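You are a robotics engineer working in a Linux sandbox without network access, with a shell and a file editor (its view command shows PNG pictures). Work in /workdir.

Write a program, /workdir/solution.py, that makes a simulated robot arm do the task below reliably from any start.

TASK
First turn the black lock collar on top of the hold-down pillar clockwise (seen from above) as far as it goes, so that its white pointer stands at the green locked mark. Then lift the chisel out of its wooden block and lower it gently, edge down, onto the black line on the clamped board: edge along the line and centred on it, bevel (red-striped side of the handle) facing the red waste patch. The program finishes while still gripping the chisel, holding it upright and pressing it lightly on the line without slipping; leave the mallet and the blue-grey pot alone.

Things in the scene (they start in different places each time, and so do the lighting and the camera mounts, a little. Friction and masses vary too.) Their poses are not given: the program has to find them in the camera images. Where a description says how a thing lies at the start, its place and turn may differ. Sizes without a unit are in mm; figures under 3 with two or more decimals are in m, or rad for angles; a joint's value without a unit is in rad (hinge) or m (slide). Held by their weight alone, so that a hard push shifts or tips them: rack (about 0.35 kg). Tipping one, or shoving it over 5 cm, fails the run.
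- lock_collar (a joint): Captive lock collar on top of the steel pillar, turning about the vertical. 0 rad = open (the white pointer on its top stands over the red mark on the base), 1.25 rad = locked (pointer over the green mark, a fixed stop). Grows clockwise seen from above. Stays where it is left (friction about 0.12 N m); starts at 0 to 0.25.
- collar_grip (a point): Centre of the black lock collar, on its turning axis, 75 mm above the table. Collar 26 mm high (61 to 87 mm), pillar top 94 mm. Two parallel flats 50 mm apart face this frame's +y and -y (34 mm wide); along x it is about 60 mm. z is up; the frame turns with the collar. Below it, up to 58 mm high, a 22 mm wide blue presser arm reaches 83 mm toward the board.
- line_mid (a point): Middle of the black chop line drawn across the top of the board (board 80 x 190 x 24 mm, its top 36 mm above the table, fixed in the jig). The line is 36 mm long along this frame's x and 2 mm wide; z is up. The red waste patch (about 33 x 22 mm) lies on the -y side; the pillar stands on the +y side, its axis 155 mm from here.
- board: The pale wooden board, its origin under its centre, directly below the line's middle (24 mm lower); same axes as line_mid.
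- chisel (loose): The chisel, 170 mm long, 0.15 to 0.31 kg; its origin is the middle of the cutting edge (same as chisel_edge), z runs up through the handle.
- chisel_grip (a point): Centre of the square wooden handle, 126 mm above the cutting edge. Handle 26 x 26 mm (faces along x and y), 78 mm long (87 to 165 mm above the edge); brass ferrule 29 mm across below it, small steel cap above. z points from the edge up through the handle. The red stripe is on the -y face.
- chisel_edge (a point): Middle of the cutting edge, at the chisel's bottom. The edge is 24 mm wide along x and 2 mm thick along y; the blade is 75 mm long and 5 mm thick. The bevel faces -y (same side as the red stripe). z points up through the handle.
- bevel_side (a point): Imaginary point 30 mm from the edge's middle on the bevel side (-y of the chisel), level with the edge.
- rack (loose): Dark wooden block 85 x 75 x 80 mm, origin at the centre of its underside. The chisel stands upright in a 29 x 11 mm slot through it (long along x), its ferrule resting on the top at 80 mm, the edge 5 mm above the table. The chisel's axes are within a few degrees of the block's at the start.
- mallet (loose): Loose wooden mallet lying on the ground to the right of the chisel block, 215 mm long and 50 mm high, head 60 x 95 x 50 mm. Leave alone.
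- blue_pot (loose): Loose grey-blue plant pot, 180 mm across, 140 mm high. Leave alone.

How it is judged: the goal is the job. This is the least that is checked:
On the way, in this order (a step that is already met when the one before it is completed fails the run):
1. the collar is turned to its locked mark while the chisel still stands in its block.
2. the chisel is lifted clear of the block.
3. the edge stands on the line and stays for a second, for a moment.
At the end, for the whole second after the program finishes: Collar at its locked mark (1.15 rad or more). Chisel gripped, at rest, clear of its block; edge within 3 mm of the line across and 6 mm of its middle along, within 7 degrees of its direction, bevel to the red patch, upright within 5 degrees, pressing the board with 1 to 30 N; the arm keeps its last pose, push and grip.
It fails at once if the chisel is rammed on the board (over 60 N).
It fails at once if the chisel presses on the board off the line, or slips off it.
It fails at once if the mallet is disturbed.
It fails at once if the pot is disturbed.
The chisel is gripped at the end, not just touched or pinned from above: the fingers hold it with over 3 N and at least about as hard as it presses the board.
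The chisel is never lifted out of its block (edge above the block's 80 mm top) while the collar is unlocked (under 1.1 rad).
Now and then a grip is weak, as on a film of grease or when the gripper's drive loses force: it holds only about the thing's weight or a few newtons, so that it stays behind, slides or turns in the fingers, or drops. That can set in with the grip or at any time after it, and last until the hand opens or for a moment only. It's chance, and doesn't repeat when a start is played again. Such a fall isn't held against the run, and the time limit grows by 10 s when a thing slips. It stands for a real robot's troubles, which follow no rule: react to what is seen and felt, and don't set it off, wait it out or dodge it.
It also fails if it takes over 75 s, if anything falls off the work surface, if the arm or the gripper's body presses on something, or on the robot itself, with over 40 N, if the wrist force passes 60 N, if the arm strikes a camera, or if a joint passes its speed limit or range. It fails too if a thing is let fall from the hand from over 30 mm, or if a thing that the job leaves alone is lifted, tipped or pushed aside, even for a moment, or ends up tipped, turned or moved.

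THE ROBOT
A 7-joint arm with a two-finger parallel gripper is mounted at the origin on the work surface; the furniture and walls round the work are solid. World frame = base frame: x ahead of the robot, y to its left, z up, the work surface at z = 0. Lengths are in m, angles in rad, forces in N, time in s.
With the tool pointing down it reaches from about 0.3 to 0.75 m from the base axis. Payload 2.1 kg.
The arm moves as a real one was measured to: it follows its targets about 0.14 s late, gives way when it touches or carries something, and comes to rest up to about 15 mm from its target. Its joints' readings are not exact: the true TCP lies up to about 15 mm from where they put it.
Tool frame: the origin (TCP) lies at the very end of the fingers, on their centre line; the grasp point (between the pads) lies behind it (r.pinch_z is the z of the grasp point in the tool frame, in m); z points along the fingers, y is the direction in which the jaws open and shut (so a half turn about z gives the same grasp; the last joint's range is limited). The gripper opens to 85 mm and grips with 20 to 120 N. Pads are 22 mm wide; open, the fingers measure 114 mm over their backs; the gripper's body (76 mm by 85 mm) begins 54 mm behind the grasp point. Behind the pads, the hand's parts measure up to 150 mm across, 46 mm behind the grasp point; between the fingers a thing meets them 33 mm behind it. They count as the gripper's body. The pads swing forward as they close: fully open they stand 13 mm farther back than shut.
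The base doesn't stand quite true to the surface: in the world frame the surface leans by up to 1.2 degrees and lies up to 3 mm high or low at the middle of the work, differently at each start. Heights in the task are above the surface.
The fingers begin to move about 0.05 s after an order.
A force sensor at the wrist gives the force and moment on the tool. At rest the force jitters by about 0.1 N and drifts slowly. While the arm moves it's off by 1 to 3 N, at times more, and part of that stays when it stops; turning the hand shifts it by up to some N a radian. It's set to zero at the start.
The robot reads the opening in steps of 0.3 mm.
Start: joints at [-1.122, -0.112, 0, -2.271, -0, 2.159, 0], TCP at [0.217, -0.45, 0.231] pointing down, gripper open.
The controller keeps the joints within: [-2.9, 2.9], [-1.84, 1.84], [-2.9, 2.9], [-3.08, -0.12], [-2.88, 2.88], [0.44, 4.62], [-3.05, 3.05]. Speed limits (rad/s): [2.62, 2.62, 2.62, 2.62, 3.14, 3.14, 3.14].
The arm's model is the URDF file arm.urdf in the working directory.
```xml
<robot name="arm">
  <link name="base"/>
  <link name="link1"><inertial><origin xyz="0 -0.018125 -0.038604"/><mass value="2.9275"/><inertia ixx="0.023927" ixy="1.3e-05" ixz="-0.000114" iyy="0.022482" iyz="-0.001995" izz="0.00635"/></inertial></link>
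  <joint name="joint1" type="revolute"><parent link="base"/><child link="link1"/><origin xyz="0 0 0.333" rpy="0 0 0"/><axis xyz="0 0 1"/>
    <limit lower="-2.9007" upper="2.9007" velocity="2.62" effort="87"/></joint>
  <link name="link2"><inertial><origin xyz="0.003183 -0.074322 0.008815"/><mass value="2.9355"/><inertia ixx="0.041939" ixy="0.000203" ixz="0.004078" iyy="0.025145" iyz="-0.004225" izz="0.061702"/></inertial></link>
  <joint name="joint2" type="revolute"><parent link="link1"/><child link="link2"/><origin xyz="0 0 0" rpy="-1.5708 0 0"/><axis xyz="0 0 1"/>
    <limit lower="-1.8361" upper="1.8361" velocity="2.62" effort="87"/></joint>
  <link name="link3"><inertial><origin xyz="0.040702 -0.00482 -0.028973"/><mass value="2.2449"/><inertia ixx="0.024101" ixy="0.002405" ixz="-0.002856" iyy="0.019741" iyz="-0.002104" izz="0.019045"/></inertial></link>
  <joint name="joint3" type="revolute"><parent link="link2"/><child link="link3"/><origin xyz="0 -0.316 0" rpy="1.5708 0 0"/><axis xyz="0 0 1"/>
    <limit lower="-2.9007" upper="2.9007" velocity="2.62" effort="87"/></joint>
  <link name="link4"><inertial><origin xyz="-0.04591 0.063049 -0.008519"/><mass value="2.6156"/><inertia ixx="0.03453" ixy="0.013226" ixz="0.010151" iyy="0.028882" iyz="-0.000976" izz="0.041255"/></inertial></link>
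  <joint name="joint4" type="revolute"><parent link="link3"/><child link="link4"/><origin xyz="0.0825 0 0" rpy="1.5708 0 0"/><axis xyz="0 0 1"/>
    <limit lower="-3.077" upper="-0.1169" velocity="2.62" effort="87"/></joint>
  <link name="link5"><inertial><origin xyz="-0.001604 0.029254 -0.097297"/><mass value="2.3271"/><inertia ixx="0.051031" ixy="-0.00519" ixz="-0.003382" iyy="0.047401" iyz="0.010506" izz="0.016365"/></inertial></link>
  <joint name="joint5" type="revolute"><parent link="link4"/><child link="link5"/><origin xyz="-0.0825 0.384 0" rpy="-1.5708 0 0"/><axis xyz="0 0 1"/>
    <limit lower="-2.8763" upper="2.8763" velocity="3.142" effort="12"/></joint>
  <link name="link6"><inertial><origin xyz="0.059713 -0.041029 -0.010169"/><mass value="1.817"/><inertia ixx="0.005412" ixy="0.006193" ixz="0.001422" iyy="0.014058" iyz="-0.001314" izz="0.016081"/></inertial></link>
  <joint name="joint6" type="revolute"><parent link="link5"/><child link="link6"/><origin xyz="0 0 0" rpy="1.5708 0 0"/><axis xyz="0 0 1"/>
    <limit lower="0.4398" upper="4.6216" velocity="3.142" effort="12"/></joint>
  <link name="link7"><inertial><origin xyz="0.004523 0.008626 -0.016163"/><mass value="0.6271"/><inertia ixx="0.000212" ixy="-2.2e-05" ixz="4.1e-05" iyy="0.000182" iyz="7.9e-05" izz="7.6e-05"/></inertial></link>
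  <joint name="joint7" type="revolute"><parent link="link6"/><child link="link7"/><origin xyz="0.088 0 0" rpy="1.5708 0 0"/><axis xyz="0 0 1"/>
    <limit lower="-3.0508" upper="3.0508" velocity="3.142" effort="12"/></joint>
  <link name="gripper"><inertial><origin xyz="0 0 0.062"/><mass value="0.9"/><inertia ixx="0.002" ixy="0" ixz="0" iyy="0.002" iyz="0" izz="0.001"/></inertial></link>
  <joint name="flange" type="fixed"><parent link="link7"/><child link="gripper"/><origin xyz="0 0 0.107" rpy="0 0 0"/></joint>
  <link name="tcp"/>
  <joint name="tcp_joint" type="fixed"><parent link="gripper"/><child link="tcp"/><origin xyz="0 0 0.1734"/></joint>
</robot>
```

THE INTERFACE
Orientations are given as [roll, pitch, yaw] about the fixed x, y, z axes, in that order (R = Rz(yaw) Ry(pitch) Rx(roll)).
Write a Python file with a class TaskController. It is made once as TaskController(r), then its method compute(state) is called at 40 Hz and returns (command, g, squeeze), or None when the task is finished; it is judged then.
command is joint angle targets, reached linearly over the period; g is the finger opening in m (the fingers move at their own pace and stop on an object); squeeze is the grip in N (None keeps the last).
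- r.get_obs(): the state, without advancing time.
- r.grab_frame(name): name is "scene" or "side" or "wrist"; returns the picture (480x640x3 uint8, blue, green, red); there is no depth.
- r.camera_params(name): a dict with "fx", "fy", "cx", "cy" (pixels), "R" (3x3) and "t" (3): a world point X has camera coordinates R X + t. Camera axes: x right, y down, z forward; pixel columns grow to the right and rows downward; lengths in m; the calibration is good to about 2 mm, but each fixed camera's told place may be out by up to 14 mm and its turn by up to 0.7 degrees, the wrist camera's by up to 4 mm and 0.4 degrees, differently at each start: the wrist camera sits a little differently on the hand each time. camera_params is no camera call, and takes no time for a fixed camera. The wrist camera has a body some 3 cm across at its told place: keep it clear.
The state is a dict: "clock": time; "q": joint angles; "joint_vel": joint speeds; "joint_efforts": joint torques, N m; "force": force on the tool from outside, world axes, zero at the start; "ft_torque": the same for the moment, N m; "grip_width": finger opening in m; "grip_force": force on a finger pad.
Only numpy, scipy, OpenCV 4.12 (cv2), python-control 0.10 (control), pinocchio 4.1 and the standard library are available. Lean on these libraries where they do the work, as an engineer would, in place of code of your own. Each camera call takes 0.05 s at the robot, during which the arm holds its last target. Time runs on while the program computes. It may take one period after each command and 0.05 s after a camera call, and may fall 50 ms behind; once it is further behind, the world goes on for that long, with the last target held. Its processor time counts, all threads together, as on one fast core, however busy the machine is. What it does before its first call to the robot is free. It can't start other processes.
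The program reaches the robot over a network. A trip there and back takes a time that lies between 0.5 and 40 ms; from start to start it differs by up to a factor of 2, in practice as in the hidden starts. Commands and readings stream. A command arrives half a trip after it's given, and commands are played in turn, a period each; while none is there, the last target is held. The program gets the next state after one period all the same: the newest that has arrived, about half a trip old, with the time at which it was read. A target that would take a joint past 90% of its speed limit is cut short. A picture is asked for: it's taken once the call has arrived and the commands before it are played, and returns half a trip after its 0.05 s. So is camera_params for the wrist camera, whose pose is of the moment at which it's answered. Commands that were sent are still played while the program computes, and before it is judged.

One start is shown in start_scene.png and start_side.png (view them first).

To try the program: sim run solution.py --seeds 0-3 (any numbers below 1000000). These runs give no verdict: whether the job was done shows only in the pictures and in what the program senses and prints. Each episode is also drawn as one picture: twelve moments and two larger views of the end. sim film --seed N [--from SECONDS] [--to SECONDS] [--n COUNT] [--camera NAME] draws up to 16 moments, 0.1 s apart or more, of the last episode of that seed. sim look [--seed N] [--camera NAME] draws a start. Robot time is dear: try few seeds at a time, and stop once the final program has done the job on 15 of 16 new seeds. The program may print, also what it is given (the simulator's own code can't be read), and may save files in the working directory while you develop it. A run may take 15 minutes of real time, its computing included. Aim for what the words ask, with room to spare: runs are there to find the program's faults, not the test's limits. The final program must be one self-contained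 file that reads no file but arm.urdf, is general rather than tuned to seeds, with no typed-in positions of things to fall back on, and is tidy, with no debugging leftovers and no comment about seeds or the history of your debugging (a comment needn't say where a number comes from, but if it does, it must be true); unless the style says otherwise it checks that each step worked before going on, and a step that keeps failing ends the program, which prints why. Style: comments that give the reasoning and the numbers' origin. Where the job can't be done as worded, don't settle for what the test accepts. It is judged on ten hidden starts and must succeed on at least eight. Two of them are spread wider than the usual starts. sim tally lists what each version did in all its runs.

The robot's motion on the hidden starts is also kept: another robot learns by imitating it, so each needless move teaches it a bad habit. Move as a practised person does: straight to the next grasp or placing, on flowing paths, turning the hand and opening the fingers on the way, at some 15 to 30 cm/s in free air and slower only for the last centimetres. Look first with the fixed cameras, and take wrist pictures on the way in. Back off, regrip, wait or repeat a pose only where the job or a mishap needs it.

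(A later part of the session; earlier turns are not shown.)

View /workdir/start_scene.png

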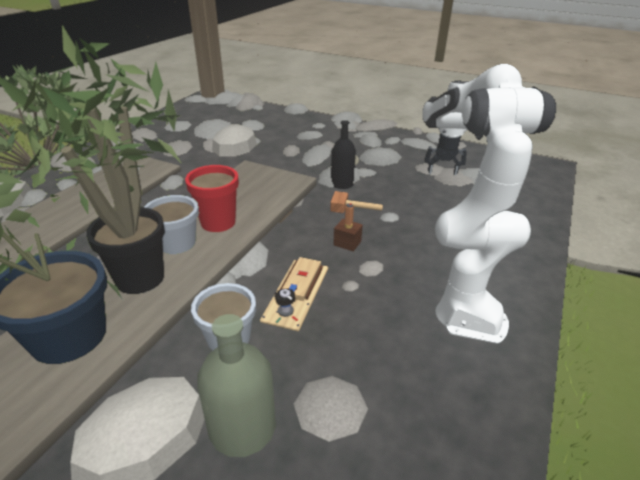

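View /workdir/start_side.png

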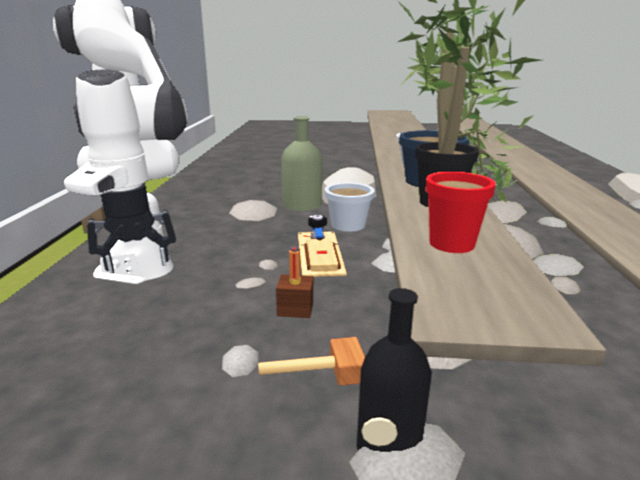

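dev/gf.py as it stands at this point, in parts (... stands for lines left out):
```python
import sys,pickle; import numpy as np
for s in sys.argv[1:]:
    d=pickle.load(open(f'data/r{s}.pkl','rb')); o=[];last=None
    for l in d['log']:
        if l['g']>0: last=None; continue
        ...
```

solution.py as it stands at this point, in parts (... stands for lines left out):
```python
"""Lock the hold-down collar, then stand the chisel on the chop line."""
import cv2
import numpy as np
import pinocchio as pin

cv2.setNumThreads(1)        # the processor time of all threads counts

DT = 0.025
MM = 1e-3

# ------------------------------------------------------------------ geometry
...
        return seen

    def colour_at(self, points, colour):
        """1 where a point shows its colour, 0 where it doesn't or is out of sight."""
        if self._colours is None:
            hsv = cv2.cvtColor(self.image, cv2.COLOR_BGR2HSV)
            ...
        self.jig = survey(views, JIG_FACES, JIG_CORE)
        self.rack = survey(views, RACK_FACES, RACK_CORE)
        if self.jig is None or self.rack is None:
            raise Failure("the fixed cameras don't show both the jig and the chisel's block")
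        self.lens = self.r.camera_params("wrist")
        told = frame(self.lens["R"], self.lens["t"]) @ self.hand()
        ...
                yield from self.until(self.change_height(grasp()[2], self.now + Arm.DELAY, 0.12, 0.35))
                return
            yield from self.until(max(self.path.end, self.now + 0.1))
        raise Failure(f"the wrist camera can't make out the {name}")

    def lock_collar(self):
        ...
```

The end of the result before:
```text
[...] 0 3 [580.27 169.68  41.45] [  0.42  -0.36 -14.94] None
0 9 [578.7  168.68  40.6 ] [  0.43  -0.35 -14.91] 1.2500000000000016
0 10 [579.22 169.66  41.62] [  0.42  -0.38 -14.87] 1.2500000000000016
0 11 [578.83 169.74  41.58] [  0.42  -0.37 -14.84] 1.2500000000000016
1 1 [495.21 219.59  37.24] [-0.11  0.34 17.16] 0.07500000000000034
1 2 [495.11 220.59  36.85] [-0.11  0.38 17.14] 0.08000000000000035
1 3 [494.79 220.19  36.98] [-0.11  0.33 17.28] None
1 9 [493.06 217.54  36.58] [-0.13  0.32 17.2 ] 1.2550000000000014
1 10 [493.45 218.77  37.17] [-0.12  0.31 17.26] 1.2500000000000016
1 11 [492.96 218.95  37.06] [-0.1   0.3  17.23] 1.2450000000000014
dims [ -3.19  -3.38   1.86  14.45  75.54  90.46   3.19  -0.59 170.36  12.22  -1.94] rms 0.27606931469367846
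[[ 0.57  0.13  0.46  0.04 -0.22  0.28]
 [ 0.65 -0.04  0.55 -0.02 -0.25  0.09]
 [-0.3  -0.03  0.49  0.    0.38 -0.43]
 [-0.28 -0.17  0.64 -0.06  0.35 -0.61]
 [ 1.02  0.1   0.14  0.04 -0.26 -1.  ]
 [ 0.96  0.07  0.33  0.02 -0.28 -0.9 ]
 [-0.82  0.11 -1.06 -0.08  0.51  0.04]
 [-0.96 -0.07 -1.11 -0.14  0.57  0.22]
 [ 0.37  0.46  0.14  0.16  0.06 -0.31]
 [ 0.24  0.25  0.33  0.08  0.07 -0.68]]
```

```bash
cd /workdir; cat > solution.py <<'E'
"""Lock the hold-down collar, then stand the chisel on the chop line.

The fixed cameras place the jig and the chisel's block to 1 or 2 cm. On each way in, the
wrist camera fits a model's edges to the picture, which gives the pose relative to the hand
to about 1 mm whatever the joint readings' error. The collar's stop and the board are found
by feel. The chisel is measured in the hand too, since it may slip there.

Lengths are in m, except in the object models, which are written in mm.
"""
import cv2
import numpy as np
import pinocchio as pin

cv2.setNumThreads(1)                    # the processor time of all threads counts

DT = 0.025                              # control period
EXPOSURE = 0.05                         # a camera call returns this long after its picture
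MM = 1e-3


class Failure(Exception):
    """A step kept failing; the program ends."""


class Dropped(Exception):
    """The chisel has left the fingers."""


# ------------------------------------------------------------------------------- geometry
DOWN = np.diag([1.0, -1.0, -1.0])       # the tool pointing down, at yaw 0

# A hand pose is the vector (x, y, z, yaw, lean about x, lean about y). These are its parts:
ACROSS, HEIGHT, YAW = [0, 1, 3, 4, 5], [2], [3]


def frame(R=np.eye(3), p=(0.0, 0.0, 0.0)):
    T = np.eye(4)
    T[:3, :3], T[:3, 3] = R, p
    return T


def rot_z(angle):
    return pin.exp3(np.array([0.0, 0.0, angle]))


def upright(x, y, yaw):
    return frame(rot_z(yaw), (x, y, 0.0))


def apply(T, points):
    return points @ T[:3, :3].T + T[:3, 3]


def yaw_of(T):
    return np.arctan2(T[1, 0], T[0, 0])


def pose_to_frame(pose):
    lean = pin.exp3(np.array([pose[4], pose[5], 0.0]))
    return frame(lean @ rot_z(pose[3]) @ DOWN, pose[:3])


def frame_to_pose(T):
    """The yaw is taken within a half turn of the arm's own heading: that is joint 7's range."""
    heading = np.arctan2(T[1, 3], T[0, 3])
    yaw = heading + (yaw_of(T) - heading + np.pi) % (2 * np.pi) - np.pi
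    lean = pin.log3(T[:3, :3] @ DOWN @ rot_z(-yaw))
    return np.r_[T[:3, 3], yaw + lean[2], lean[:2]]


# -------------------------------------------------------------------------- object models
# Sizes are the task's where it gives them; the others were measured in wrist pictures.
# The jig's frame has line_mid's axes and lies on the table under it.
PILLAR = np.array([0.0, 0.155, 0.0])
LINE = frame(p=(0, 0, 0.036))
LOCKED = 1.25
POINTER_OPEN, FLATS_OPEN = 2.65, 0.625  # headings in the jig's frame of pointer and flats at 0 rad
IN_RACK = frame(p=(0, 0, 0.005))        # the chisel, standing in its block
CAP = np.array([0.0, 0.0, 0.170])       # the chisel's top

# Colour classes, as ranges (low, high) of OpenCV's hue, saturation and value.
RED, BLUE, PALE, BROWN, WARM = range(5)
COLOURS = [[(0, 5, 120, 255, 60, 255), (172, 180, 120, 255, 60, 255)],
           [(100, 120, 120, 255, 70, 255)],
           [(12, 35, 25, 150, 150, 255)],
           [(3, 14, 70, 220, 22, 215)],
           [(0, 30, 90, 255, 50, 255), (172, 180, 90, 255, 50, 255)]]


def face(centre, u, v, colour, nu, nv, weight=1.0):
    """Samples of the rectangle centre +-u +-v. A row is: point, normal times area, colour."""
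    a, b = np.meshgrid((2 * np.arange(nu) + 1) / nu - 1, (2 * np.arange(nv) + 1) / nv - 1)
    points = (centre + np.outer(a, u) + np.outer(b, v)) * MM
    normal = np.cross(u, v) * weight / (nu * nv)
    return np.c_[points, np.tile(np.r_[normal, colour], (nu * nv, 1))]


def box_sides(hx, hy, z0, z1, colour, nu, nv):
    z, up = (z0 + z1) / 2, (0, 0, (z1 - z0) / 2)
    return np.vstack([side for s in (-1, 1) for side in (
        face((s * hx, 0, z), (0, s * hy, 0), up, colour, nu, nv),
        face((0, s * hy, z), (-s * hx, 0, 0), up, colour, nu, nv))])


# Coloured faces, for the coarse search. Small parts that tell the turn get extra weight.
JIG_FACES = np.vstack([
    face((0, -12, 36), (16, 0, 0), (0, 11, 0), RED, 4, 3, 8),           # waste patch
    face((0, 95, 56), (11, 0, 0), (0, 22, 0), BLUE, 3, 5, 6),           # presser arm
    face((0, -60, 36), (40, 0, 0), (0, 35, 0), PALE, 5, 4),             # board
    face((0, 35, 36), (40, 0, 0), (0, 30, 0), PALE, 5, 3),
    face((-50, 155, 12), (15, 0, 0), (0, 58, 0), PALE, 3, 6),           # base plate
    face((50, 155, 12), (15, 0, 0), (0, 58, 0), PALE, 3, 6)])
RACK_FACES = np.vstack([
    face((0, 0, 80), (42.5, 0, 0), (0, 37.5, 0), BROWN, 8, 8),          # block
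    box_sides(42.5, 37.5, 0, 80, BROWN, 6, 5),
    box_sides(13, 13, 92, 170, WARM, 2, 4),                             # handle
    face((0, -13, 131), (3.5, 0, 0), (0, 0, 35), RED, 2, 5, 4),         # stripe
    face((0, -7, 175), (3, 0, 0), (0, 6, 0), RED, 2, 3, 10)])           # mark on the cap
MARK_POINTS = face((0, -7, 170), (3.2, 0, 0), (0, 4, 0), RED, 6, 3)[:, :3]

# A vertical line (x, y) through each thing with its colours by height: the same at any turn.
JIG_CORE = ((0, 95), [(56, BLUE)])
RACK_CORE = ((0, 0), [(20, BROWN), (45, BROWN), (65, BROWN), (105, WARM), (130, WARM), (155, WARM)])


def line(a, b, out, change, n):
    """Samples of an edge. A row is: point, tangent, outward direction, and the mix of blue,
    green and red that rises when the edge is crossed outward."""
    a, b = np.array(a, float), np.array(b, float)
    points = (a + np.linspace(0.1, 0.9, n)[:, None] * (b - a)) * MM
    return np.c_[points, np.tile(np.r_[(b - a) / np.linalg.norm(b - a), out, change], (n, 1))]


def rectangle(x0, x1, y0, y1, z, change, nx, ny):
    return np.vstack([line((x0, y0, z), (x1, y0, z), (0, -1, 0), change, nx),
                      line((x0, y1, z), (x1, y1, z), (0, 1, 0), change, nx),
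                      line((x0, y0, z), (x0, y1, z), (-1, 0, 0), change, ny),
                      line((x1, y0, z), (x1, y1, z), (1, 0, 0), change, ny)])


def arc(centre, radius, change, n, degrees=(0, 360)):
    a = np.radians(degrees[0] + (np.arange(n) + 0.5) / n * (degrees[1] - degrees[0]))
    out = np.c_[np.cos(a), np.sin(a), 0 * a]
    return np.c_[(centre + radius * out) * MM, np.cross((0, 0, 1), out), out, np.tile(change, (n, 1))]


BRIGHTER, DARKER = (1 / 3,) * 3, (-1 / 3,) * 3
MORE_RED, LESS_RED, MORE_GREEN, OFF_RED = (0, 0, 1), (0, 0, -1), (0, 1, 0), (0, 1, -1)

# Edges, for the fine fit.
PAD_EDGES = np.vstack([edge for s in (-1, 1) for edge in (                  # open pads, tool frame
    line((-7, s * 42.75, -13.8), (7, s * 42.75, -13.8), (0, 0, 1), BRIGHTER, 6),
    line((11.2, s * 42.75, -20), (11.2, s * 42.75, -36), (1, 0, 0), BRIGHTER, 6),
    line((-10.8, s * 44.2, -20), (-10.8, s * 44.2, -49), (0, s, 0), BRIGHTER, 6),
    line((-10.8, s * 45, -50.9), (-10.8, s * 48.5, -50.9), (0, 0, -1), BRIGHTER, 4))])
JIG_EDGES = np.vstack([
    line((-16, -22.7, 36), (16, -22.7, 36), (0, -1, 0), MORE_GREEN, 8),     # waste patch
    line((-16.2, -22, 36), (-16.2, -2, 36), (-1, 0, 0), MORE_GREEN, 6),
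    line((16.2, -22, 36), (16.2, -2, 36), (1, 0, 0), MORE_GREEN, 6),
    line((-18, 0.9, 36), (18, 0.9, 36), (0, 1, 0), MORE_RED, 10),           # chop line
    line((-18, -0.9, 36), (18, -0.9, 36), (0, -1, 0), MORE_RED, 10),
    rectangle(-65.2, 65.2, -105.1, 215.4, 8.7, LESS_RED, 8, 20),            # base plate
    arc((0, 155, 92.5), 15.5, DARKER, 16),                                  # washer on the pillar
    arc((0, 155, 94), 5.9, BRIGHTER, 8)])                                   # the disc in its middle
RACK_EDGES = rectangle(-42.5, 42.5, -37.5, 37.5, 80, (0.6, 0, -1), 12, 12)  # the block's top
MARK_EDGES = rectangle(-3.2, 3.2, -13, -0.6, 170.3, OFF_RED, 4, 8)          # red mark on the cap
HELD_EDGES = np.vstack([                                                    # as seen in the hand
    MARK_EDGES[4:],                                                         # (a pad hides one end)
    arc((0, 0, 170), 12.2, DARKER, 8, (130, 230)),                          # cap
    line((-13, -5, 90.5), (-13, 5, 90.5), (0, 0, -1), MORE_RED, 6),         # foot of the handle
    arc((0, 0, 75.5), 14.5, MORE_RED, 6, (135, 225)),                       # ferrule
    line((-12, -3.2, 15), (-12, -3.4, 60), (0, -1, 0), MORE_RED, 8),        # blade: front,
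    line((-12, -3, 9), (-12, 0, -2), (0, -1, 0), MORE_RED, 4),              # bevel
    line((-11, 1.8, 0), (9, 1.8, 0), (0, 1, 0), MORE_RED, 6)])              # and back


# --------------------------------------------------------------------------------- vision
class View:
    """A picture with its camera. T takes points into the camera's frame."""

    def __init__(self, image, params, T=None):
        self.image = image
        self.focal = np.array([params["fx"], params["fy"]])
        self.centre = np.array([params["cx"], params["cy"]])
        self.T = frame(params["R"], params["t"]) if T is None else T
        self.hidden = []        # (left, right, top) of what the hand covers, down to the last row
        self.colours = {}

    def project(self, points):
        X = apply(self.T, points)
        return X[..., :2] / np.maximum(X[..., 2:], MM) * self.focal + self.centre

    def sees(self, uv, margin=0):
        u, v = uv[..., 0], uv[..., 1]
        rows, columns = self.image.shape[:2]
        seen = (u > margin) & (u < columns - 1 - margin) & (v > margin) & (v < rows - 1 - margin)
        for left, right, top in self.hidden:
            seen &= (u < left - margin) | (u > right + margin) | (v < top - margin)
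        return seen

    def sample(self, uv):
        uv = uv.astype(np.float32)
        return cv2.remap(self.image, uv[..., 0], uv[..., 1], cv2.INTER_LINEAR).astype(float)

    def colour_at(self, points, colour):
        """1 where a point shows its colour, 0 where it doesn't or is out of sight."""
        if self.colours is None:
            hsv = cv2.cvtColor(self.image, cv2.COLOR_BGR2HSV)
            masks = [sum(cv2.inRange(hsv, r[0::2], r[1::2]) for r in ranges) for ranges in COLOURS]
            self.colours = np.array([cv2.blur(mask, (3, 3)) for mask in masks])
        uv = self.project(points)
        seen = self.sees(uv)
        pixel = (uv * seen[..., None] + 0.5).astype(int)
        return self.colours[colour, pixel[..., 1], pixel[..., 0]] * seen / 255

    def match(self, faces, centre, reach, step, yaws):
        """For each yaw: the best (x, y) on a grid round the centre, and the agreement there."""
        shifts = np.arange(-reach, reach + step / 2, step)
        grid = np.array([(centre[0] + dx, centre[1] + dy, 0.0) for dx in shifts for dy in shifts])
        eye = np.linalg.inv(self.T)[:3, 3] - (centre[0], centre[1], 0.0)
        places, scores = [], []
        for yaw in yaws:
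            R = rot_z(yaw)
            points = faces[:, :3] @ R.T
            rays = eye - points
            area = np.sum(faces[:, 3:6] @ R.T * rays, axis=1) / np.linalg.norm(rays, axis=1)
            front = area > 0
            colour = faces[front, 6].astype(int)
            # The red marks are small and easily missed, so they only ever count in favour.
            agreement = self.colour_at(grid[:, None] + points[front], colour) - 0.5 * (colour != RED)
            score = agreement @ area[front]
            places.append(grid[score.argmax(), :2])
            scores.append(score.max())
        return np.array(places), np.array(scores)

    def search(self, faces, guess, wide):
        """The upright pose near the guess at which the model's colours agree best.

        The usual reach covers a fixed camera's error together with the joint readings'."""
        place, yaw = guess[:2, 3], yaw_of(guess)
        first = (0.07, 0.01, np.pi, 31) if wide else (0.045, 0.009, 0.2, 3)
        for reach, step, turn, n in (first, (0.006, 0.003, 0.12, 7)):
            yaws = yaw + np.linspace(-turn, turn, n)
            places, scores = self.match(faces, place, reach, step, yaws)
            place, yaw = places[scores.argmax()], yaws[scores.argmax()]
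        return upright(*place, yaw)

    def find_edges(self, edges, T, reach):
        """For each sample, the steepest change of the right kind within reach pixels across it."""
        points = apply(T, edges[:, :3])
        uv = self.project(points)
        along, out = (self.project(points + 0.1 * MM * edges[:, i:i + 3] @ T[:3, :3].T) - uv for i in (3, 6))
        normal = along[:, ::-1] * (1, -1)
        normal *= (np.sign(np.sum(normal * out, axis=1)) / np.linalg.norm(normal, axis=1))[:, None]
        steps = np.arange(-reach - 1.5, reach + 1.6, 0.5)
        pixels = self.sample(uv[:, None] + steps[:, None] * normal[:, None])
        profile = np.sum(pixels * edges[:, None, 9:], axis=2)
        slope = (profile[:, 4:] - profile[:, :-4]) / 2
        peak = np.clip(slope.argmax(axis=1), 1, slope.shape[1] - 2)
        a, b, c = (slope[np.arange(len(edges)), peak + k] for k in (-1, 0, 1))
        offset = steps[peak + 2] + 0.25 * (a - c) / np.minimum(a - 2 * b + c, -1e-6)    # parabola's top
        seen = self.sees(uv, reach + 2)
        found = seen & (b > 6) & (b >= a) & (b >= c)        # 6 levels a pixel: above grain and noise
        return uv + offset[:, None] * normal, normal, found, seen

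    def fit(self, edges, guess, sigma, reaches):
        """The pose that lays the model's edges on the picture's, and the share within a pixel.

        Gauss-Newton with Cauchy weights over a narrowing search; written out because a general
        solver's numerical derivatives would not fit into a camera call's time. sigma says how far
        the guess may be out, along and about the model's own axes."""
        trust, change, T = np.array(sigma) ** -2.0, np.zeros(6), guess
        for reach in reaches:
            target, normal, found, seen = self.find_edges(edges, T, reach)
            for _ in range(4):
                camera = self.T @ T
                X = apply(camera, edges[:, :3])
                error = np.sum((X[:, :2] / X[:, 2:] * self.focal + self.centre - target) * normal, axis=1)
                n = normal * self.focal / X[:, 2:]
                pull = np.c_[n, -np.sum(n * X[:, :2], axis=1) / X[:, 2]] @ camera[:3, :3]
                J = np.c_[pull, np.cross(edges[:, :3], pull)]
                weighted = J.T * found / ((reach / 4) ** 2 + error ** 2)
                change -= np.linalg.solve(weighted @ J + np.diag(trust), weighted @ error + trust * change)
                T = guess @ frame(pin.exp3(change[3:]), change[:3])
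        return T, np.sum(found & (np.abs(error) < 1)) / max(seen.sum(), len(edges) / 2)


def survey(views, faces, core):
    """A thing's rough pose from the fixed cameras, looked for wherever the arm reaches.

    Each camera is matched on its own, as their calibrations disagree by a few pixels."""
    grid = np.mgrid[0:0.85:0.01, -0.85:0.85:0.01, 0:1].reshape(3, -1).T
    radius = np.linalg.norm(grid, axis=1)
    grid = grid[(radius > 0.25) & (radius < 0.85)]
    axis = np.r_[core[0], 0.0] * MM
    votes = sum(view.colour_at(grid + (0, 0, z * MM), colour) for view in views for z, colour in core[1])
    faces = faces - np.r_[axis, np.zeros(4)]
    yaws = np.arange(-np.pi, np.pi, np.pi / 30)
    best, pose = 0.0, None
    for _ in range(2):                  # the two likeliest spots
        spot = grid[votes.argmax()]
        votes[np.linalg.norm(grid - spot, axis=1) < 0.08] = 0
        matches = []
        for view in views:
            places, scores = view.match(faces, spot, 0.03, 0.01, yaws[::3])
            matches.append(view.match(faces, places[scores.argmax()], 0.009, 0.003, yaws))
        places, scores = (np.array(part) for part in zip(*matches))
        scores = np.maximum(scores, 0)  # a camera whose view is blocked has no say
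        i = scores.sum(axis=0).argmax()
        if scores[:, i].sum() > best:
            best = scores[:, i].sum()
            pose = upright(*np.average(places[:, i], axis=0, weights=scores[:, i]), yaws[i]) @ frame(p=-axis)
    return pose


def collar_angle(view, jig):
    """The collar's angle, read from its white pointer; None if that can't be made out."""
    angles = np.arange(-0.3, 1.6, 0.01)
    heading = POINTER_OPEN - angles
    radial = np.c_[np.cos(heading), np.sin(heading), 0 * heading]
    radii = np.array([[19], [21], [23]]) * MM       # between the washer and the collar's flats
    uv = view.project(apply(jig, PILLAR + (0, 0, 0.089) + radial[:, None] * radii))
    white = view.sample(uv)[..., 0].min(axis=1) * view.sees(uv).all(axis=1)
    black = np.median(white)
    if white.max() < black + 80:
        return None
    return angles[white > (white.max() + black) / 2].mean()


def chisel_in_hand(view, guess):
    """The chisel's pose in the tool frame (the view's own frame), or None.

    The pads fix it in all but three ways: it can slide along or across them and swing between
    them. A slide is found first from the cap's red mark; swings are tried if the fit is poor."""
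    middle = frame(p=(0, 0, 0.145))                 # where the pads hold it
    edges = HELD_EDGES - np.r_[middle[:3, 3], np.zeros(9)]
    slides = np.arange(-8, 40, 0.5)[:, None, None] * (0, 0, MM)
    best, held = 0.35, None
    for swing in (0, 0.07, -0.07, 0.14, -0.14, 0.21, -0.21):
        start = guess @ middle @ frame(pin.exp3(np.array([0.0, swing, 0.0])))
        red = view.colour_at(apply(start, MARK_POINTS - middle[:3, 3]) + slides, RED).mean(axis=1)
        start[:3, 3] += slides[red > red.max() - 0.05, 0].mean(axis=0)
        T, quality = view.fit(edges, start, [2 * MM, 0.6 * MM, 2 * MM, 0.005, 0.02, 0.01], (8, 4, 2))
        if quality > best:
            best, held = quality, T @ np.linalg.inv(middle)
        if best > 0.6:
            break
    return held


# --------------------------------------------------------------------------------- motion
class Path:
    """The hand's pose in time: a sum of smooth strokes. Overlapping them rounds the corners
    and lets a correction blend into a move that is under way."""

    def __init__(self, pose):
        self.rest_at(pose)

    def rest_at(self, pose):
        self.origin, self.goal = pose.copy(), pose.copy()
        self.strokes, self.end = [], 0.0

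    def go(self, goal, axes, start, duration, ramp=0.5):
        """Add a stroke: up to speed within the ramp time, steady, and down again."""
        delta = np.zeros(6)
        delta[axes] = (goal - self.goal)[axes]
        self.goal += delta
        self.strokes.append((delta, start, duration, min(ramp, duration / 2)))
        self.end = max(self.end, start + duration)
        return start + duration

    def brake(self, t, ramp=0.25):
        """Replace what is planned by the slowing half of a stroke at the present speed."""
        pose = self.at(t)
        run_out = (self.at(t + DT) - self.at(t - DT)) / (2 * DT) * ramp / 2
        self.rest_at(pose - run_out)
        return self.go(pose + run_out, ACROSS + HEIGHT, t - ramp, 2 * ramp)

    def at(self, t):
        def run_up(s, ramp):            # the distance covered by a speed that rises smoothly to 1
            u = min(max(s / ramp, 0.0), 1.0)
            return ramp * (u ** 3 - u ** 4 / 2) + max(s - ramp, 0.0)

        pose = self.origin.copy()
        for delta, start, duration, ramp in self.strokes:
            span = duration - ramp
            pose += delta * (run_up(t - start, ramp) - run_up(t - start - span, ramp)) / span
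        return pose


class Arm:
    """Kinematics, and joint targets that make the soft arm follow a path to about 1 mm.

    The arm pulls toward its target like springs and dampers at the joints and at the flange.
    Their values are rounded from a fit to logged joint torques. The target is set off by what
    those springs need to overcome damping, inertia and friction."""
    JOINT_STIFFNESS = np.diag([40.0, 30, 50, 25, 35, 25, 10])
    JOINT_DAMPING = np.diag([4.0, 6, 5, 5, 3, 2, 1])
    FLANGE_STIFFNESS = np.diag([400.0] * 3 + [15.0] * 3)
    FLANGE_DAMPING = np.diag([37.0] * 3 + [2.0] * 3)
    # N m; about 70% of the fitted friction, since too much would make the joints hunt.
    # Joint 5 hardly moved in the logs and is taken to be like joint 6.
    FRICTION = np.array([0.65, 1.1, 0.65, 0.8, 0.28, 0.29, 0.3])
    DELAY = 2 * DT                      # from a reading until the target made from it is reached
    MOVING = [0, 1, 3, 4, 5, 6]         # joint 3 stays as it starts, which keeps the elbow up

    def __init__(self):
        self.model = pin.buildModelFromUrdf("arm.urdf")
        self.data = self.model.createData()
        self.tcp, self.flange = self.model.getFrameId("tcp"), self.model.getFrameId("gripper")
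        self.q = None
        self.bias, self.drag = np.zeros(7), np.zeros(7)

    def hand(self, q):
        pin.framesForwardKinematics(self.model, self.data, q)
        return self.data.oMf[self.tcp].homogeneous

    def jacobian(self, q, link):
        return pin.computeFrameJacobian(self.model, self.data, q, link, pin.LOCAL_WORLD_ALIGNED)

    def solve(self, pose, q):
        goal, q = pose_to_frame(pose), q.copy()
        for _ in range(3):
            T = self.hand(q)
            error = np.r_[goal[:3, 3] - T[:3, 3], pin.log3(goal[:3, :3] @ T[:3, :3].T)]
            J = self.jacobian(q, self.tcp)[:, self.MOVING]
            q[self.MOVING] += np.linalg.solve(J.T @ J + 1e-5 * np.eye(6), J.T @ error)
        return np.clip(q, self.model.lowerPositionLimit + 0.05, self.model.upperPositionLimit - 0.05)

    def command(self, path, state, firm, push):
        """firm: correct the path error. Otherwise the arm gives way, as it should in contact.
        push: a downward force to add, in N."""
        t, q = state["clock"], state["q"]
        self.q = self.solve(path.at(t), q if self.q is None else self.q)
        soon = self.solve(path.at(t + self.DELAY), self.q)
        later = self.solve(path.at(t + 2 * self.DELAY), soon)
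        speed = (later - self.q) / (2 * self.DELAY)
        acceleration = (later - 2 * soon + self.q) / self.DELAY ** 2
        error = (self.q - q) * firm
        speed_error = (speed - self.DELAY * acceleration - state["joint_vel"]) * firm

        J = self.jacobian(q, self.flange)
        stiffness = self.JOINT_STIFFNESS + J.T @ self.FLANGE_STIFFNESS @ J
        damping = self.JOINT_DAMPING + J.T @ self.FLANGE_DAMPING @ J
        inertia = pin.crba(self.model, self.data, q) + 0.08 * np.eye(7)     # with the motors'
        # The feedback gains were tuned on a model of the arm built from the same fit.
        self.bias = np.clip(self.bias + 4 * DT * stiffness @ error, -4 * self.FRICTION, 4 * self.FRICTION)
        if not push:                    # while pushing, the joints stay loaded as they came down
            self.drag = self.FRICTION * np.tanh((speed + 5 * error) / 0.015)
        torque = damping @ speed + inertia @ acceleration + self.drag + self.bias - push * J[2]
        return soon + np.linalg.solve(stiffness, torque) + error + 0.06 * speed_error


# ------------------------------------------------------------------------------- the task
TRIES = 4
SPEED, TURN_SPEED = 0.28, 1.3           # in free air, m/s and rad/s
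CRUISE = 0.23                           # TCP height that clears the standing chisel by 55 mm
# The fingertips stay above the presser arm (58 mm), which one of them sweeps over.
COLLAR_GRIP = frame(DOWN, (0, 0, 0.064))
# Only 6 mm a side wider than the flats: the pot may stand within the open hand's half width.
COLLAR_OPENING = 0.062
# As deep as the palm allows, less 8 mm: that leaves the most handle to slide on. The pads take
# the striped face and the back, so that they set the edge's place across the line.
CHISEL_GRIP = frame(DOWN, (0, 0, 0.126))
CHISEL_OPENING = 0.052
SQUEEZE, HARD_SQUEEZE = 50.0, 120.0     # N; the rest is kept in reserve for a slip
SLIP = 1.5 * MM                         # a shift of the cap in the hand that counts as a slip
HOVER = 0.010                           # the edge creeps down from this far above the board
PRESS = 5.5                             # N; light, yet clear of the sensor's error above the least, 1 N


class TaskController:
    """The job is written as a generator that yields once for every control period."""

    def __init__(self, r):
        self.r = r
        self.arm = Arm()
        self.state = r.get_obs()
        self.path = Path(frame_to_pose(self.hand()))
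        self.opening, self.squeeze = 0.085, SQUEEZE
        self.firm, self.push = True, 0.0
        self.lens = self.mount = None                   # the wrist camera, and tool to camera
        self.jig = self.rack = self.chisel = None       # poses in the world
        self.angle = 0.125                              # the collar's; mid-range until it is seen
        self.held = None                                # the chisel's pose in the tool frame
        self.grip_feel, self.feel_from, self.shaken = None, 0.0, False
        self.loads = []                                 # the vertical force, period by period
        self.script = self.job()

    def compute(self, state):
        self.state = state
        self.loads.append(state["force"][2])
        try:
            next(self.script)
        except StopIteration:
            return None
        except Failure as reason:
            print("Stopped:", reason)
            return None
        return self.arm.command(self.path, self.state, self.firm, self.push), self.opening, self.squeeze

    def job(self):
        self.look_around()
        yield from self.lock_collar()
        for _ in range(TRIES):
            try:
                yield from self.take_chisel()
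                yield from self.set_on_line()
                print("Done: the collar is locked and the chisel stands on the line.")
                return
            except Dropped:
                yield from self.after_drop()
        raise Failure("the chisel keeps sliding out of the fingers")

    # -- time and touch
    @property
    def now(self):
        return self.state["clock"]

    @property
    def soon(self):
        """The earliest time at which a new stroke can start without a jerk."""
        return self.now + Arm.DELAY

    def hand(self):
        return self.arm.hand(self.state["q"])

    def until(self, t, stop=lambda: False):
        """Let the motion run to time t, or until stop() holds; returns whether it did."""
        while self.now < t:
            if stop():
                return True
            yield
            if self.held is not None:
                self.mind_grip()
        return False

    def mind_grip(self):
        """A sound grip reads steady to 2 N and one step of the opening. More than that means
        that the chisel moves in the fingers: grip hard, and have it looked at again."""
        feel = np.array([self.state["grip_width"], self.state["grip_force"]])
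        if feel[0] < 0.015:
            raise Dropped
        if self.now < self.feel_from:
            self.grip_feel = feel
        elif np.any(np.abs(feel - self.grip_feel) > (0.5 * MM, 5.0)):
            self.squeeze, self.shaken, self.feel_from = HARD_SQUEEZE, True, self.now + 0.3

    def close_fingers(self):
        """Close until the opening has stood still for three periods, and return it."""
        self.opening, self.squeeze = 0.0, SQUEEZE
        yield from self.until(self.now + 0.15)
        widths, limit = [], self.now + 1.5
        while self.now < limit and (len(widths) < 3 or np.ptp(widths[-3:]) > 0.4 * MM):
            widths.append(self.state["grip_width"])
            yield
        return widths[-1]

    # -- moves
    def aim(self, target, in_tool):
        """The hand pose that puts a frame fixed in the tool on a target.

        A change of lean under a degree isn't followed: it isn't needed, and the wrist's
        friction would leave the chisel's edge wandering."""
        pose = frame_to_pose(target @ np.linalg.inv(in_tool))
        if np.linalg.norm(pose[4:] - self.path.goal[4:]) < np.radians(1):
            pose[4:] = self.path.goal[4:]
            pose[:3] = target[:3, 3] - pose_to_frame(pose)[:3, :3] @ in_tool[:3, 3]
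        return pose

    def travel(self, goal):
        delta = goal - self.path.goal
        steady = max(np.linalg.norm(delta[:2]) / SPEED, abs(delta[3]) / TURN_SPEED, 0.2)
        return self.path.go(goal, ACROSS, self.soon, steady + 0.5)

    def change_height(self, z, speed, ramp=0.4):
        steady = max(abs(z - self.path.goal[2]) / speed, ramp / 2)
        return self.path.go(np.full(6, z), HEIGHT, self.soon, steady + ramp, ramp)

    def correct(self, goal):
        """Blend in a sideways correction. Returns its size, a turn counting at 40 mm radius."""
        delta = goal - self.path.goal
        miss = np.linalg.norm(delta[:2]) + 0.04 * np.linalg.norm(delta[3:])
        self.path.go(goal, ACROSS, self.soon, 0.35 + 10 * miss)
        return miss

    def come_in(self, see, grasp, hover, name):
        """Go to a grasp in one sweep, with a picture as the thing comes into view and another
        on the way down. The hand only waits, hover above the grasp, if the two disagree."""
        arrival = self.travel(grasp())
        yield from self.until(arrival - 0.5)
        found = see(search=True)
        self.correct(grasp())
        down = self.change_height(grasp()[2] + hover + (0 if found else 0.02), 0.18)
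        yield from self.until(max(down - 0.45, arrival - 0.1))
        for attempt in range(TRIES):
            found = see(search=not found, wide=attempt > 0)
            # 4 mm is inside the fingers' clearance, even before the correction is complete.
            if self.correct(grasp()) < 0.004 and found:
                yield from self.until(self.change_height(grasp()[2], 0.12, 0.35) - 0.1)
                return
            yield from self.until(self.path.end)
        raise Failure(f"the wrist camera can't make out the {name}")

    # -- looking
    def look_around(self):
        views = [View(self.r.grab_frame(name), self.r.camera_params(name)) for name in ("scene", "side")]
        self.jig = survey(views, JIG_FACES, JIG_CORE)
        self.rack = survey(views, RACK_FACES, RACK_CORE)
        if self.jig is None or self.rack is None:
            raise Failure("the fixed cameras don't show both the jig and the chisel's block")
        self.chisel = self.rack @ IN_RACK
        # The wrist camera's told place is out by up to 4 mm; the open pads show by how much.
        self.lens = self.r.camera_params("wrist")
        told = frame(self.lens["R"], self.lens["t"]) @ self.hand()
        view = View(self.r.grab_frame("wrist"), self.lens, told)
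        shift, quality = view.fit(PAD_EDGES, np.eye(4), [2 * MM] * 3 + [0.003] * 3, (18, 10, 6, 3, 2))
        self.mount = told @ shift if quality > 0.6 else told
        self.state = self.r.get_obs()

    def wrist_view(self):
        """A wrist picture, placed by the joints at the moment at which it was taken."""
        before = self.state
        image = self.r.grab_frame("wrist")
        self.state = self.r.get_obs()
        share = 1 - EXPOSURE / max(self.now - before["clock"], EXPOSURE)
        hand = self.arm.hand(before["q"] + share * (self.state["q"] - before["q"]))
        view = View(image, self.lens, self.mount @ np.linalg.inv(hand))
        half = self.state["grip_width"] / 2
        left, right, tips, palm = view.project(apply(hand, np.array(
            [[0, half, -0.01], [0, -half, -0.01], [-0.011, 0, 0], [0, 0, -0.05]])))
        view.hidden = [(-np.inf, left[0], tips[1]), (right[0], np.inf, tips[1]), (-np.inf, np.inf, palm[1])]
        return view

    def see_jig(self, view, search=False, wide=False):
        guess = view.search(JIG_FACES, self.jig, wide) if search else self.jig
        jig, quality = view.fit(JIG_EDGES, guess, [0.01] * 3 + [0.015, 0.015, 0.05], (14, 8, 4, 2))
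        if quality > 0.5:
            self.jig = jig
        return quality > 0.5

    def see_collar(self, search=False, wide=False):
        view = self.wrist_view()
        angle = collar_angle(view, self.jig) if self.see_jig(view, search, wide) else None
        if angle is not None:
            self.angle = angle
        return angle is not None

    def see_chisel(self, search=False, wide=False):
        """The block's top gives the height; the cap's red mark gives place and bevel side.

        The block looks much the same after a quarter turn, so those are tried if the mark
        isn't where it should be."""
        view = self.wrist_view()
        guess = view.search(RACK_FACES, self.rack, wide) if search else self.rack
        for turn in (0, np.pi / 2, -np.pi / 2, np.pi):
            rack, quality = view.fit(RACK_EDGES, guess @ frame(rot_z(turn)),
                                     [0.01] * 3 + [0.008, 0.008, 0.08], (14, 8, 4, 2))
            if quality < 0.6:
                continue
            chisel, quality = view.fit(MARK_EDGES, rack @ IN_RACK,
                                       [3 * MM, 3 * MM, 0.5 * MM, 1e-4, 1e-4, 0.08], (10, 4, 2))
            if quality > 0.6:
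                self.rack, self.chisel = rack, chisel
                return True
            if turn == 0:
                self.rack, self.chisel = rack, rack @ IN_RACK
        return False

    def see_held(self, view):
        """Measure the chisel in the hand. Returns how far its cap has moved (inf if not seen)."""
        held = chisel_in_hand(View(view.image, self.lens, self.mount), np.linalg.inv(CHISEL_GRIP))
        self.shaken = False
        if held is None:
            return np.inf
        moved = np.linalg.norm(apply(held, CAP) - apply(self.held, CAP))
        self.held = held
        return moved

    def see_edge_and_line(self, search=False):
        """Both from one picture, so that the camera's own error cancels.

        Returns whether both were made out, and how far the chisel has moved in the hand."""
        view = self.wrist_view()
        moved = self.see_held(view)
        # The blade's outline must not be taken for the line's.
        u, v = View(view.image, self.lens, self.mount).project(apply(self.held, np.array([-0.012, 0, 0])))
        view.hidden.append((u - 14, u + 6, v - 2))
        return self.see_jig(view, search) and moved < np.inf, moved

    # -- step 1: lock the collar
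    def collar_grasp(self):
        return self.aim(self.jig @ frame(rot_z(FLATS_OPEN - self.angle), PILLAR), np.linalg.inv(COLLAR_GRIP))

    def lock_collar(self):
        self.opening = COLLAR_OPENING
        for _ in range(TRIES):
            # Hovering 55 mm up keeps the fingertips 25 mm above the pillar.
            yield from self.come_in(self.see_collar, self.collar_grasp, 0.055, "collar")
            self.firm = False           # the pillar is rigid: let it centre the hand
            width = yield from self.close_fingers()
            at_stop = abs(width - 0.050) < 0.005 and (yield from self.turn_to_stop())
            self.path.rest_at(frame_to_pose(self.hand()))
            self.opening = COLLAR_OPENING
            yield from self.until(self.now + 0.6, lambda: self.state["grip_width"] > 0.056)
            self.firm = True
            # The pointer is checked on the way up, once the fingers no longer hide it.
            self.change_height(CRUISE, 0.25)
            yield from self.until(self.now + 0.35)
            if self.see_collar() and self.angle > LOCKED - (0.06 if at_stop else 0.03):
                return
            print("The collar isn't seen at its mark; gripping it again.")
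            yield from self.until(self.path.brake(self.soon))
        raise Failure("the collar doesn't reach its locked mark")

    def turn_to_stop(self):
        """Turn briskly to just short of the mark, then slowly until the stop is felt."""
        idle = self.state["ft_torque"][2]
        goal = self.path.goal.copy()
        turn = max(LOCKED - self.angle - 0.05, 0.0)
        goal[3] -= turn
        end = self.path.go(goal, YAW, self.soon, turn / 1.1 + 0.35, 0.35)
        goal[3] -= 0.25
        end = self.path.go(goal, YAW, max(end - 0.35, self.soon), 1.2, 0.35)
        # 0.6 N m is five times the collar's friction.
        return (yield from self.until(end, lambda: self.state["ft_torque"][2] - idle > 0.6))

    # -- step 2: take the chisel
    def chisel_grasp(self):
        return self.aim(self.chisel, np.linalg.inv(CHISEL_GRIP))

    def grip_chisel(self):
        """Close on the handle; returns whether it is felt and seen between the pads."""
        width = yield from self.close_fingers()
        self.held, self.feel_from = np.linalg.inv(CHISEL_GRIP), self.now + 0.15
        seen = self.see_held(self.wrist_view()) < np.inf
        return seen and abs(width - 0.026) < 0.004 and self.state["grip_force"] > SQUEEZE / 2

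    def let_go(self, opening):
        """Open the fingers round the standing chisel, which also ends a weak grip."""
        self.held, self.opening = None, opening
        yield from self.until(self.now + 0.8, lambda: self.state["grip_width"] > opening - MM)
        self.firm = True

    def take_chisel(self):
        self.opening = CHISEL_OPENING
        # Hovering 65 mm up keeps the fingertips over 20 mm above the cap.
        yield from self.come_in(self.see_chisel, self.chisel_grasp, 0.065, "chisel")
        grasp = self.path.goal.copy()
        for _ in range(TRIES):
            if (yield from self.grip_chisel()) and (yield from self.draw_out(grasp)):
                return
            print("The grip on the chisel doesn't hold; gripping again.")
            yield from self.let_go(CHISEL_OPENING)
            yield from self.until(self.change_height(grasp[2], 0.1, 0.25))
        raise Failure("the fingers can't get a firm hold of the chisel")

    def draw_out(self, grasp):
        """Lift straight up. The grip is checked while the slot would still catch the chisel;
        if it slips, it is set down again."""
        gripped = apply(self.held, CAP)[2]
        self.change_height(grasp[2] + 0.105, 0.16)
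        yield from self.until(self.now + 0.35, lambda: self.shaken)
        if not self.shaken and self.see_held(self.wrist_view()) < SLIP:
            # The edge leaves the slot after 75 mm; from 80 mm on, the hand may move sideways.
            slipping = yield from self.until(self.now + 0.1, lambda: self.shaken)
            if not slipping:
                yield from self.until(self.path.end, lambda: self.path.at(self.soon)[2] > grasp[2] + 0.08)
                return True
        yield from self.until(self.path.brake(self.soon, 0.15))
        self.see_held(self.wrist_view())
        slid = apply(self.held, CAP)[2] - gripped
        self.firm = False
        yield from self.until(self.change_height(grasp[2] + max(slid, 0.0) + MM, 0.08, 0.25))
        return False

    def after_drop(self):
        """Only a chisel that fell back into its slot can be taken again."""
        self.held, self.opening, self.firm, self.push = None, CHISEL_OPENING, True, 0.0
        over_block = np.linalg.norm(self.hand()[:2, 3] - self.chisel[:2, 3]) < 0.01
        yield from self.until(self.path.brake(self.soon))
        if not over_block:
            raise Failure("the chisel slid out of the fingers and fell over; it can't be stood up again")
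        print("The chisel stayed in its block; taking it again.")
        yield from self.until(self.change_height(self.chisel_grasp()[2] + 0.065, 0.18))

    # -- step 3: stand it on the line
    def line_pose(self):
        return self.aim(self.jig @ LINE, self.held)

    def set_on_line(self):
        yield from self.until(self.travel(self.line_pose()) - 0.5)
        self.see_edge_and_line()
        self.correct(self.line_pose())
        for _ in range(TRIES):
            yield from self.line_up()
            hanging = np.median(self.loads[-30:])       # the wrist force with the chisel in the air
            yield from self.touch_down(hanging)
            if (yield from self.press(hanging)):
                return
            print("The edge isn't settled on the line; lifting it to try again.")
            self.path.rest_at(frame_to_pose(self.hand()))
            self.firm, self.push = True, 0.0
            yield from self.until(self.change_height(self.path.goal[2] + HOVER, 0.05, 0.25))
        raise Failure("the edge doesn't settle on the line")

    def line_up(self):
        """Come down toward the hover height and check the aim before the edge is low."""
        found = True
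        for _ in range(2 * TRIES):
            down = self.change_height(self.line_pose()[2] + HOVER, 0.12)
            if (yield from self.until(down - 0.35, lambda: self.shaken)):
                yield from self.until(self.path.brake(self.soon, 0.15))
            found, moved = self.see_edge_and_line(search=not found)
            goal = self.line_pose()
            # A correction under 3 mm is over well before the edge has crept down to the board.
            if self.correct(goal) < 0.003 and found and abs(goal[2] + HOVER - self.path.goal[2]) < 0.004:
                return
            yield from self.until(self.path.end - 0.2)
        raise Failure("the edge can't be lined up with the line")

    def touch_down(self, hanging):
        """Creep down until the board is felt, at most 5 mm past where it was seen."""
        board = self.line_pose()[2]

        def touching():
            # The sensor is off by a few N in motion, so a light touch only counts near the board.
            near = self.hand()[2, 3] < board + 0.004
            return self.state["force"][2] - hanging > (2.5 if near else 5.0)

        yield from self.until(self.change_height(board - 0.005, 0.016, 0.2), touching)

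    def press(self, hanging):
        """Lean on the edge and watch it for over a second. Returns whether it stands as asked.

        If the handle slides in the fingers, it is gripped anew where it stands."""
        for _ in range(TRIES):
            self.path.rest_at(frame_to_pose(self.hand()))
            self.firm, self.push = False, 1.0

            def load():
                return np.mean(self.loads[-3:]) - hanging

            def sinking():
                return self.hand()[2, 3] < self.path.goal[2] - 0.002

            while load() < PRESS - 0.5 and self.push < 2 * PRESS and not sinking():
                self.push += 10 * DT
                yield from self.until(self.now + DT / 2)
            sank = yield from self.until(self.now + 1.2, sinking)
            found, moved = self.see_edge_and_line()
            if not (SLIP < moved < np.inf or self.state["grip_force"] < SQUEEZE / 2):
                return found and not sank and 2 < load() < 15 and self.edge_on_line()
            print("The handle slid in the fingers; gripping it anew on the board.")
            yield from self.regrip_on_board()
        raise Failure("the chisel keeps sliding when it is pressed")

    def edge_on_line(self):
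        """Checked to about two thirds of the task's limits, to allow for the camera's error."""
        edge = np.linalg.inv(self.jig @ LINE) @ self.hand() @ self.held
        return (abs(edge[0, 3]) < 0.004 and abs(edge[1, 3]) < 0.002 and abs(edge[2, 3]) < 0.004
                and abs(yaw_of(edge)) < np.radians(4.5) and edge[2, 2] > np.cos(np.radians(3.3)))

    def regrip_on_board(self):
        """The chisel stands on its 24 mm edge, and pads 5 mm away keep it from toppling."""
        edge = self.hand() @ self.held
        standing = self.jig @ LINE
        standing[:2, 3] = edge[:2, 3]
        self.path.rest_at(frame_to_pose(self.hand()))
        self.push = 0.0
        yield from self.let_go(0.036)
        goal = self.aim(standing, np.linalg.inv(CHISEL_GRIP))
        yield from self.until(self.path.go(goal, ACROSS + HEIGHT, self.soon, 0.45))
        yield from self.grip_chisel()
E
sed -i 's/self.colours = {}/self.colours = None     # the colour classes, made when first needed/' solution.py
cat > dev/t2.py <<'E'
import sys,pickle,time; sys.path.insert(0,'.'); from solution import *
np.set_printoptions(precision=2,suppress=True,linewidth=160)
for s in (0,1,2,4,5):
    d=pickle.load(open(f'data/r{s}.pkl','rb'))
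    for i in range(6,12):
        t=time.process_time(); h=chisel_in_hand(View(d['pics'][i]['im'],d['lens'],d['mount']),np.linalg.inv(CHISEL_GRIP))
        if h is None: print(s,i,None); continue
        D=CHISEL_GRIP@h; print(s,i,'cap',(apply(D,CAP)-CAP)*1e3,'edge',D[:3,3]*1e3,np.degrees(pin.log3(D[:3,:3])),round(time.process_time()-t,3))
E
OMP_NUM_THREADS=1 python3 dev/t2.py
```

```text
0 6 cap [-0.92  0.26  1.58] edge [1.16 0.33 1.6 ] [ 0.03 -0.7  -0.22] 0.017
0 7 cap [-0.57  0.12  1.11] edge [ 1.05 -2.35  1.13] [-0.83 -0.55 -0.33] 0.006
0 8 cap [-0.91  0.28  1.62] edge [1.25 1.45 1.64] [ 0.4  -0.73 -0.2 ] 0.006
0 9 cap [-0.76  0.18  1.4 ] edge [ 0.82 -0.05  1.41] [-0.08 -0.53 -0.28] 0.006
0 10 cap [-0.61  0.11  1.15] edge [0.57 0.13 1.15] [ 0.01 -0.4   0.14] 0.006
0 11 cap [-0.63  0.15  1.24] edge [ 0.53 -0.04  1.24] [-0.06 -0.39 -0.05] 0.006
1 6 cap [0.37 0.17 1.15] edge [0.16 0.52 1.15] [ 0.12  0.07 -0.62] 0.016
1 7 cap [ 0.85 -0.01  0.53] edge [-0.06 -2.    0.54] [-0.67  0.3  -0.43] 0.006
1 8 cap [0.72 0.03 0.69] edge [-0.41 -1.41  0.7 ] [-0.48  0.38 -0.36] 0.006
1 9 cap [0.39 0.13 1.15] edge [-0.26  0.11  1.15] [-0.01  0.22 -0.83] 0.006
1 10 cap [0.54 0.02 0.86] edge [-0.41  0.04  0.87] [ 0.01  0.32 -0.45] 0.006
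1 11 cap [0.46 0.09 1.05] edge [-0.4  -0.14  1.05] [-0.08  0.29 -0.68] 0.005
2 6 cap [-0.47  0.24  1.  ] edge [1.66 0.45 1.01] [ 0.08 -0.72 -0.68] 0.013
2 7 cap [0.05 0.06 0.31] edge [ 1.41 -1.88  0.32] [-0.65 -0.46 -0.5 ] 0.004
2 8 cap [-0.28  0.17  0.75] edge [ 1.5  -0.94  0.77] [-0.37 -0.6  -0.72] 0.004
2 9 cap [-0.21  0.1   0.75] edge [1.16 0.29 0.76] [ 0.07 -0.46 -0.86] 0.004
2 10 cap [-0.23  0.1   0.77] edge [1.05 0.2  0.78] [ 0.04 -0.43 -0.93] 0.004
2 11 cap [-0.31  0.11  0.94] edge [0.91 0.16 0.94] [ 0.02 -0.41 -0.93] 0.004
4 6 cap [ 1.32  0.15 -0.17] edge [ 1.4   0.25 -0.17] [ 0.03 -0.03 -0.87] 0.006
4 7 cap [1.17 0.21 0.06] edge [1.54 1.13 0.06] [ 0.31 -0.12 -0.91] 0.005
4 8 cap [ 0.56  0.48 -0.83] edge [-0.46 -0.45 -0.82] [-0.31  0.35  0.14] 0.005
4 9 cap [ 0.94  0.36 -1.37] edge [-0.74 -0.84 -1.36] [-0.4   0.57 -0.12] 0.005
4 10 cap [ 1.16  0.23 -1.7 ] edge [-1.02 -0.68 -1.68] [-0.3   0.73  0.25] 0.005
4 11 cap [ 1.24  0.23 -1.78] edge [-1.13 -0.52 -1.76] [-0.25  0.8   0.48] 0.005
5 6 cap [-0.01  0.17  0.82] edge [0.95 0.44 0.82] [ 0.09 -0.32 -0.41] 0.013
5 7 cap [0.24 0.09 0.45] edge [ 0.79 -1.2   0.46] [-0.43 -0.19 -0.32] 0.004
5 8 cap [0.13 0.1  0.67] edge [0.6  0.68 0.67] [ 0.2  -0.16 -0.33] 0.004
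5 9 cap [0.02 0.11 0.88] edge [0.5  0.43 0.88] [ 0.11 -0.16 -0.52] 0.003
5 10 cap [0.22 0.03 0.6 ] edge [0.3  0.56 0.6 ] [ 0.18 -0.03 -0.2 ] 0.003
5 11 cap [0.21 0.05 0.71] edge [0.13 0.38 0.71] [ 0.11  0.03 -0.66] 0.003
```

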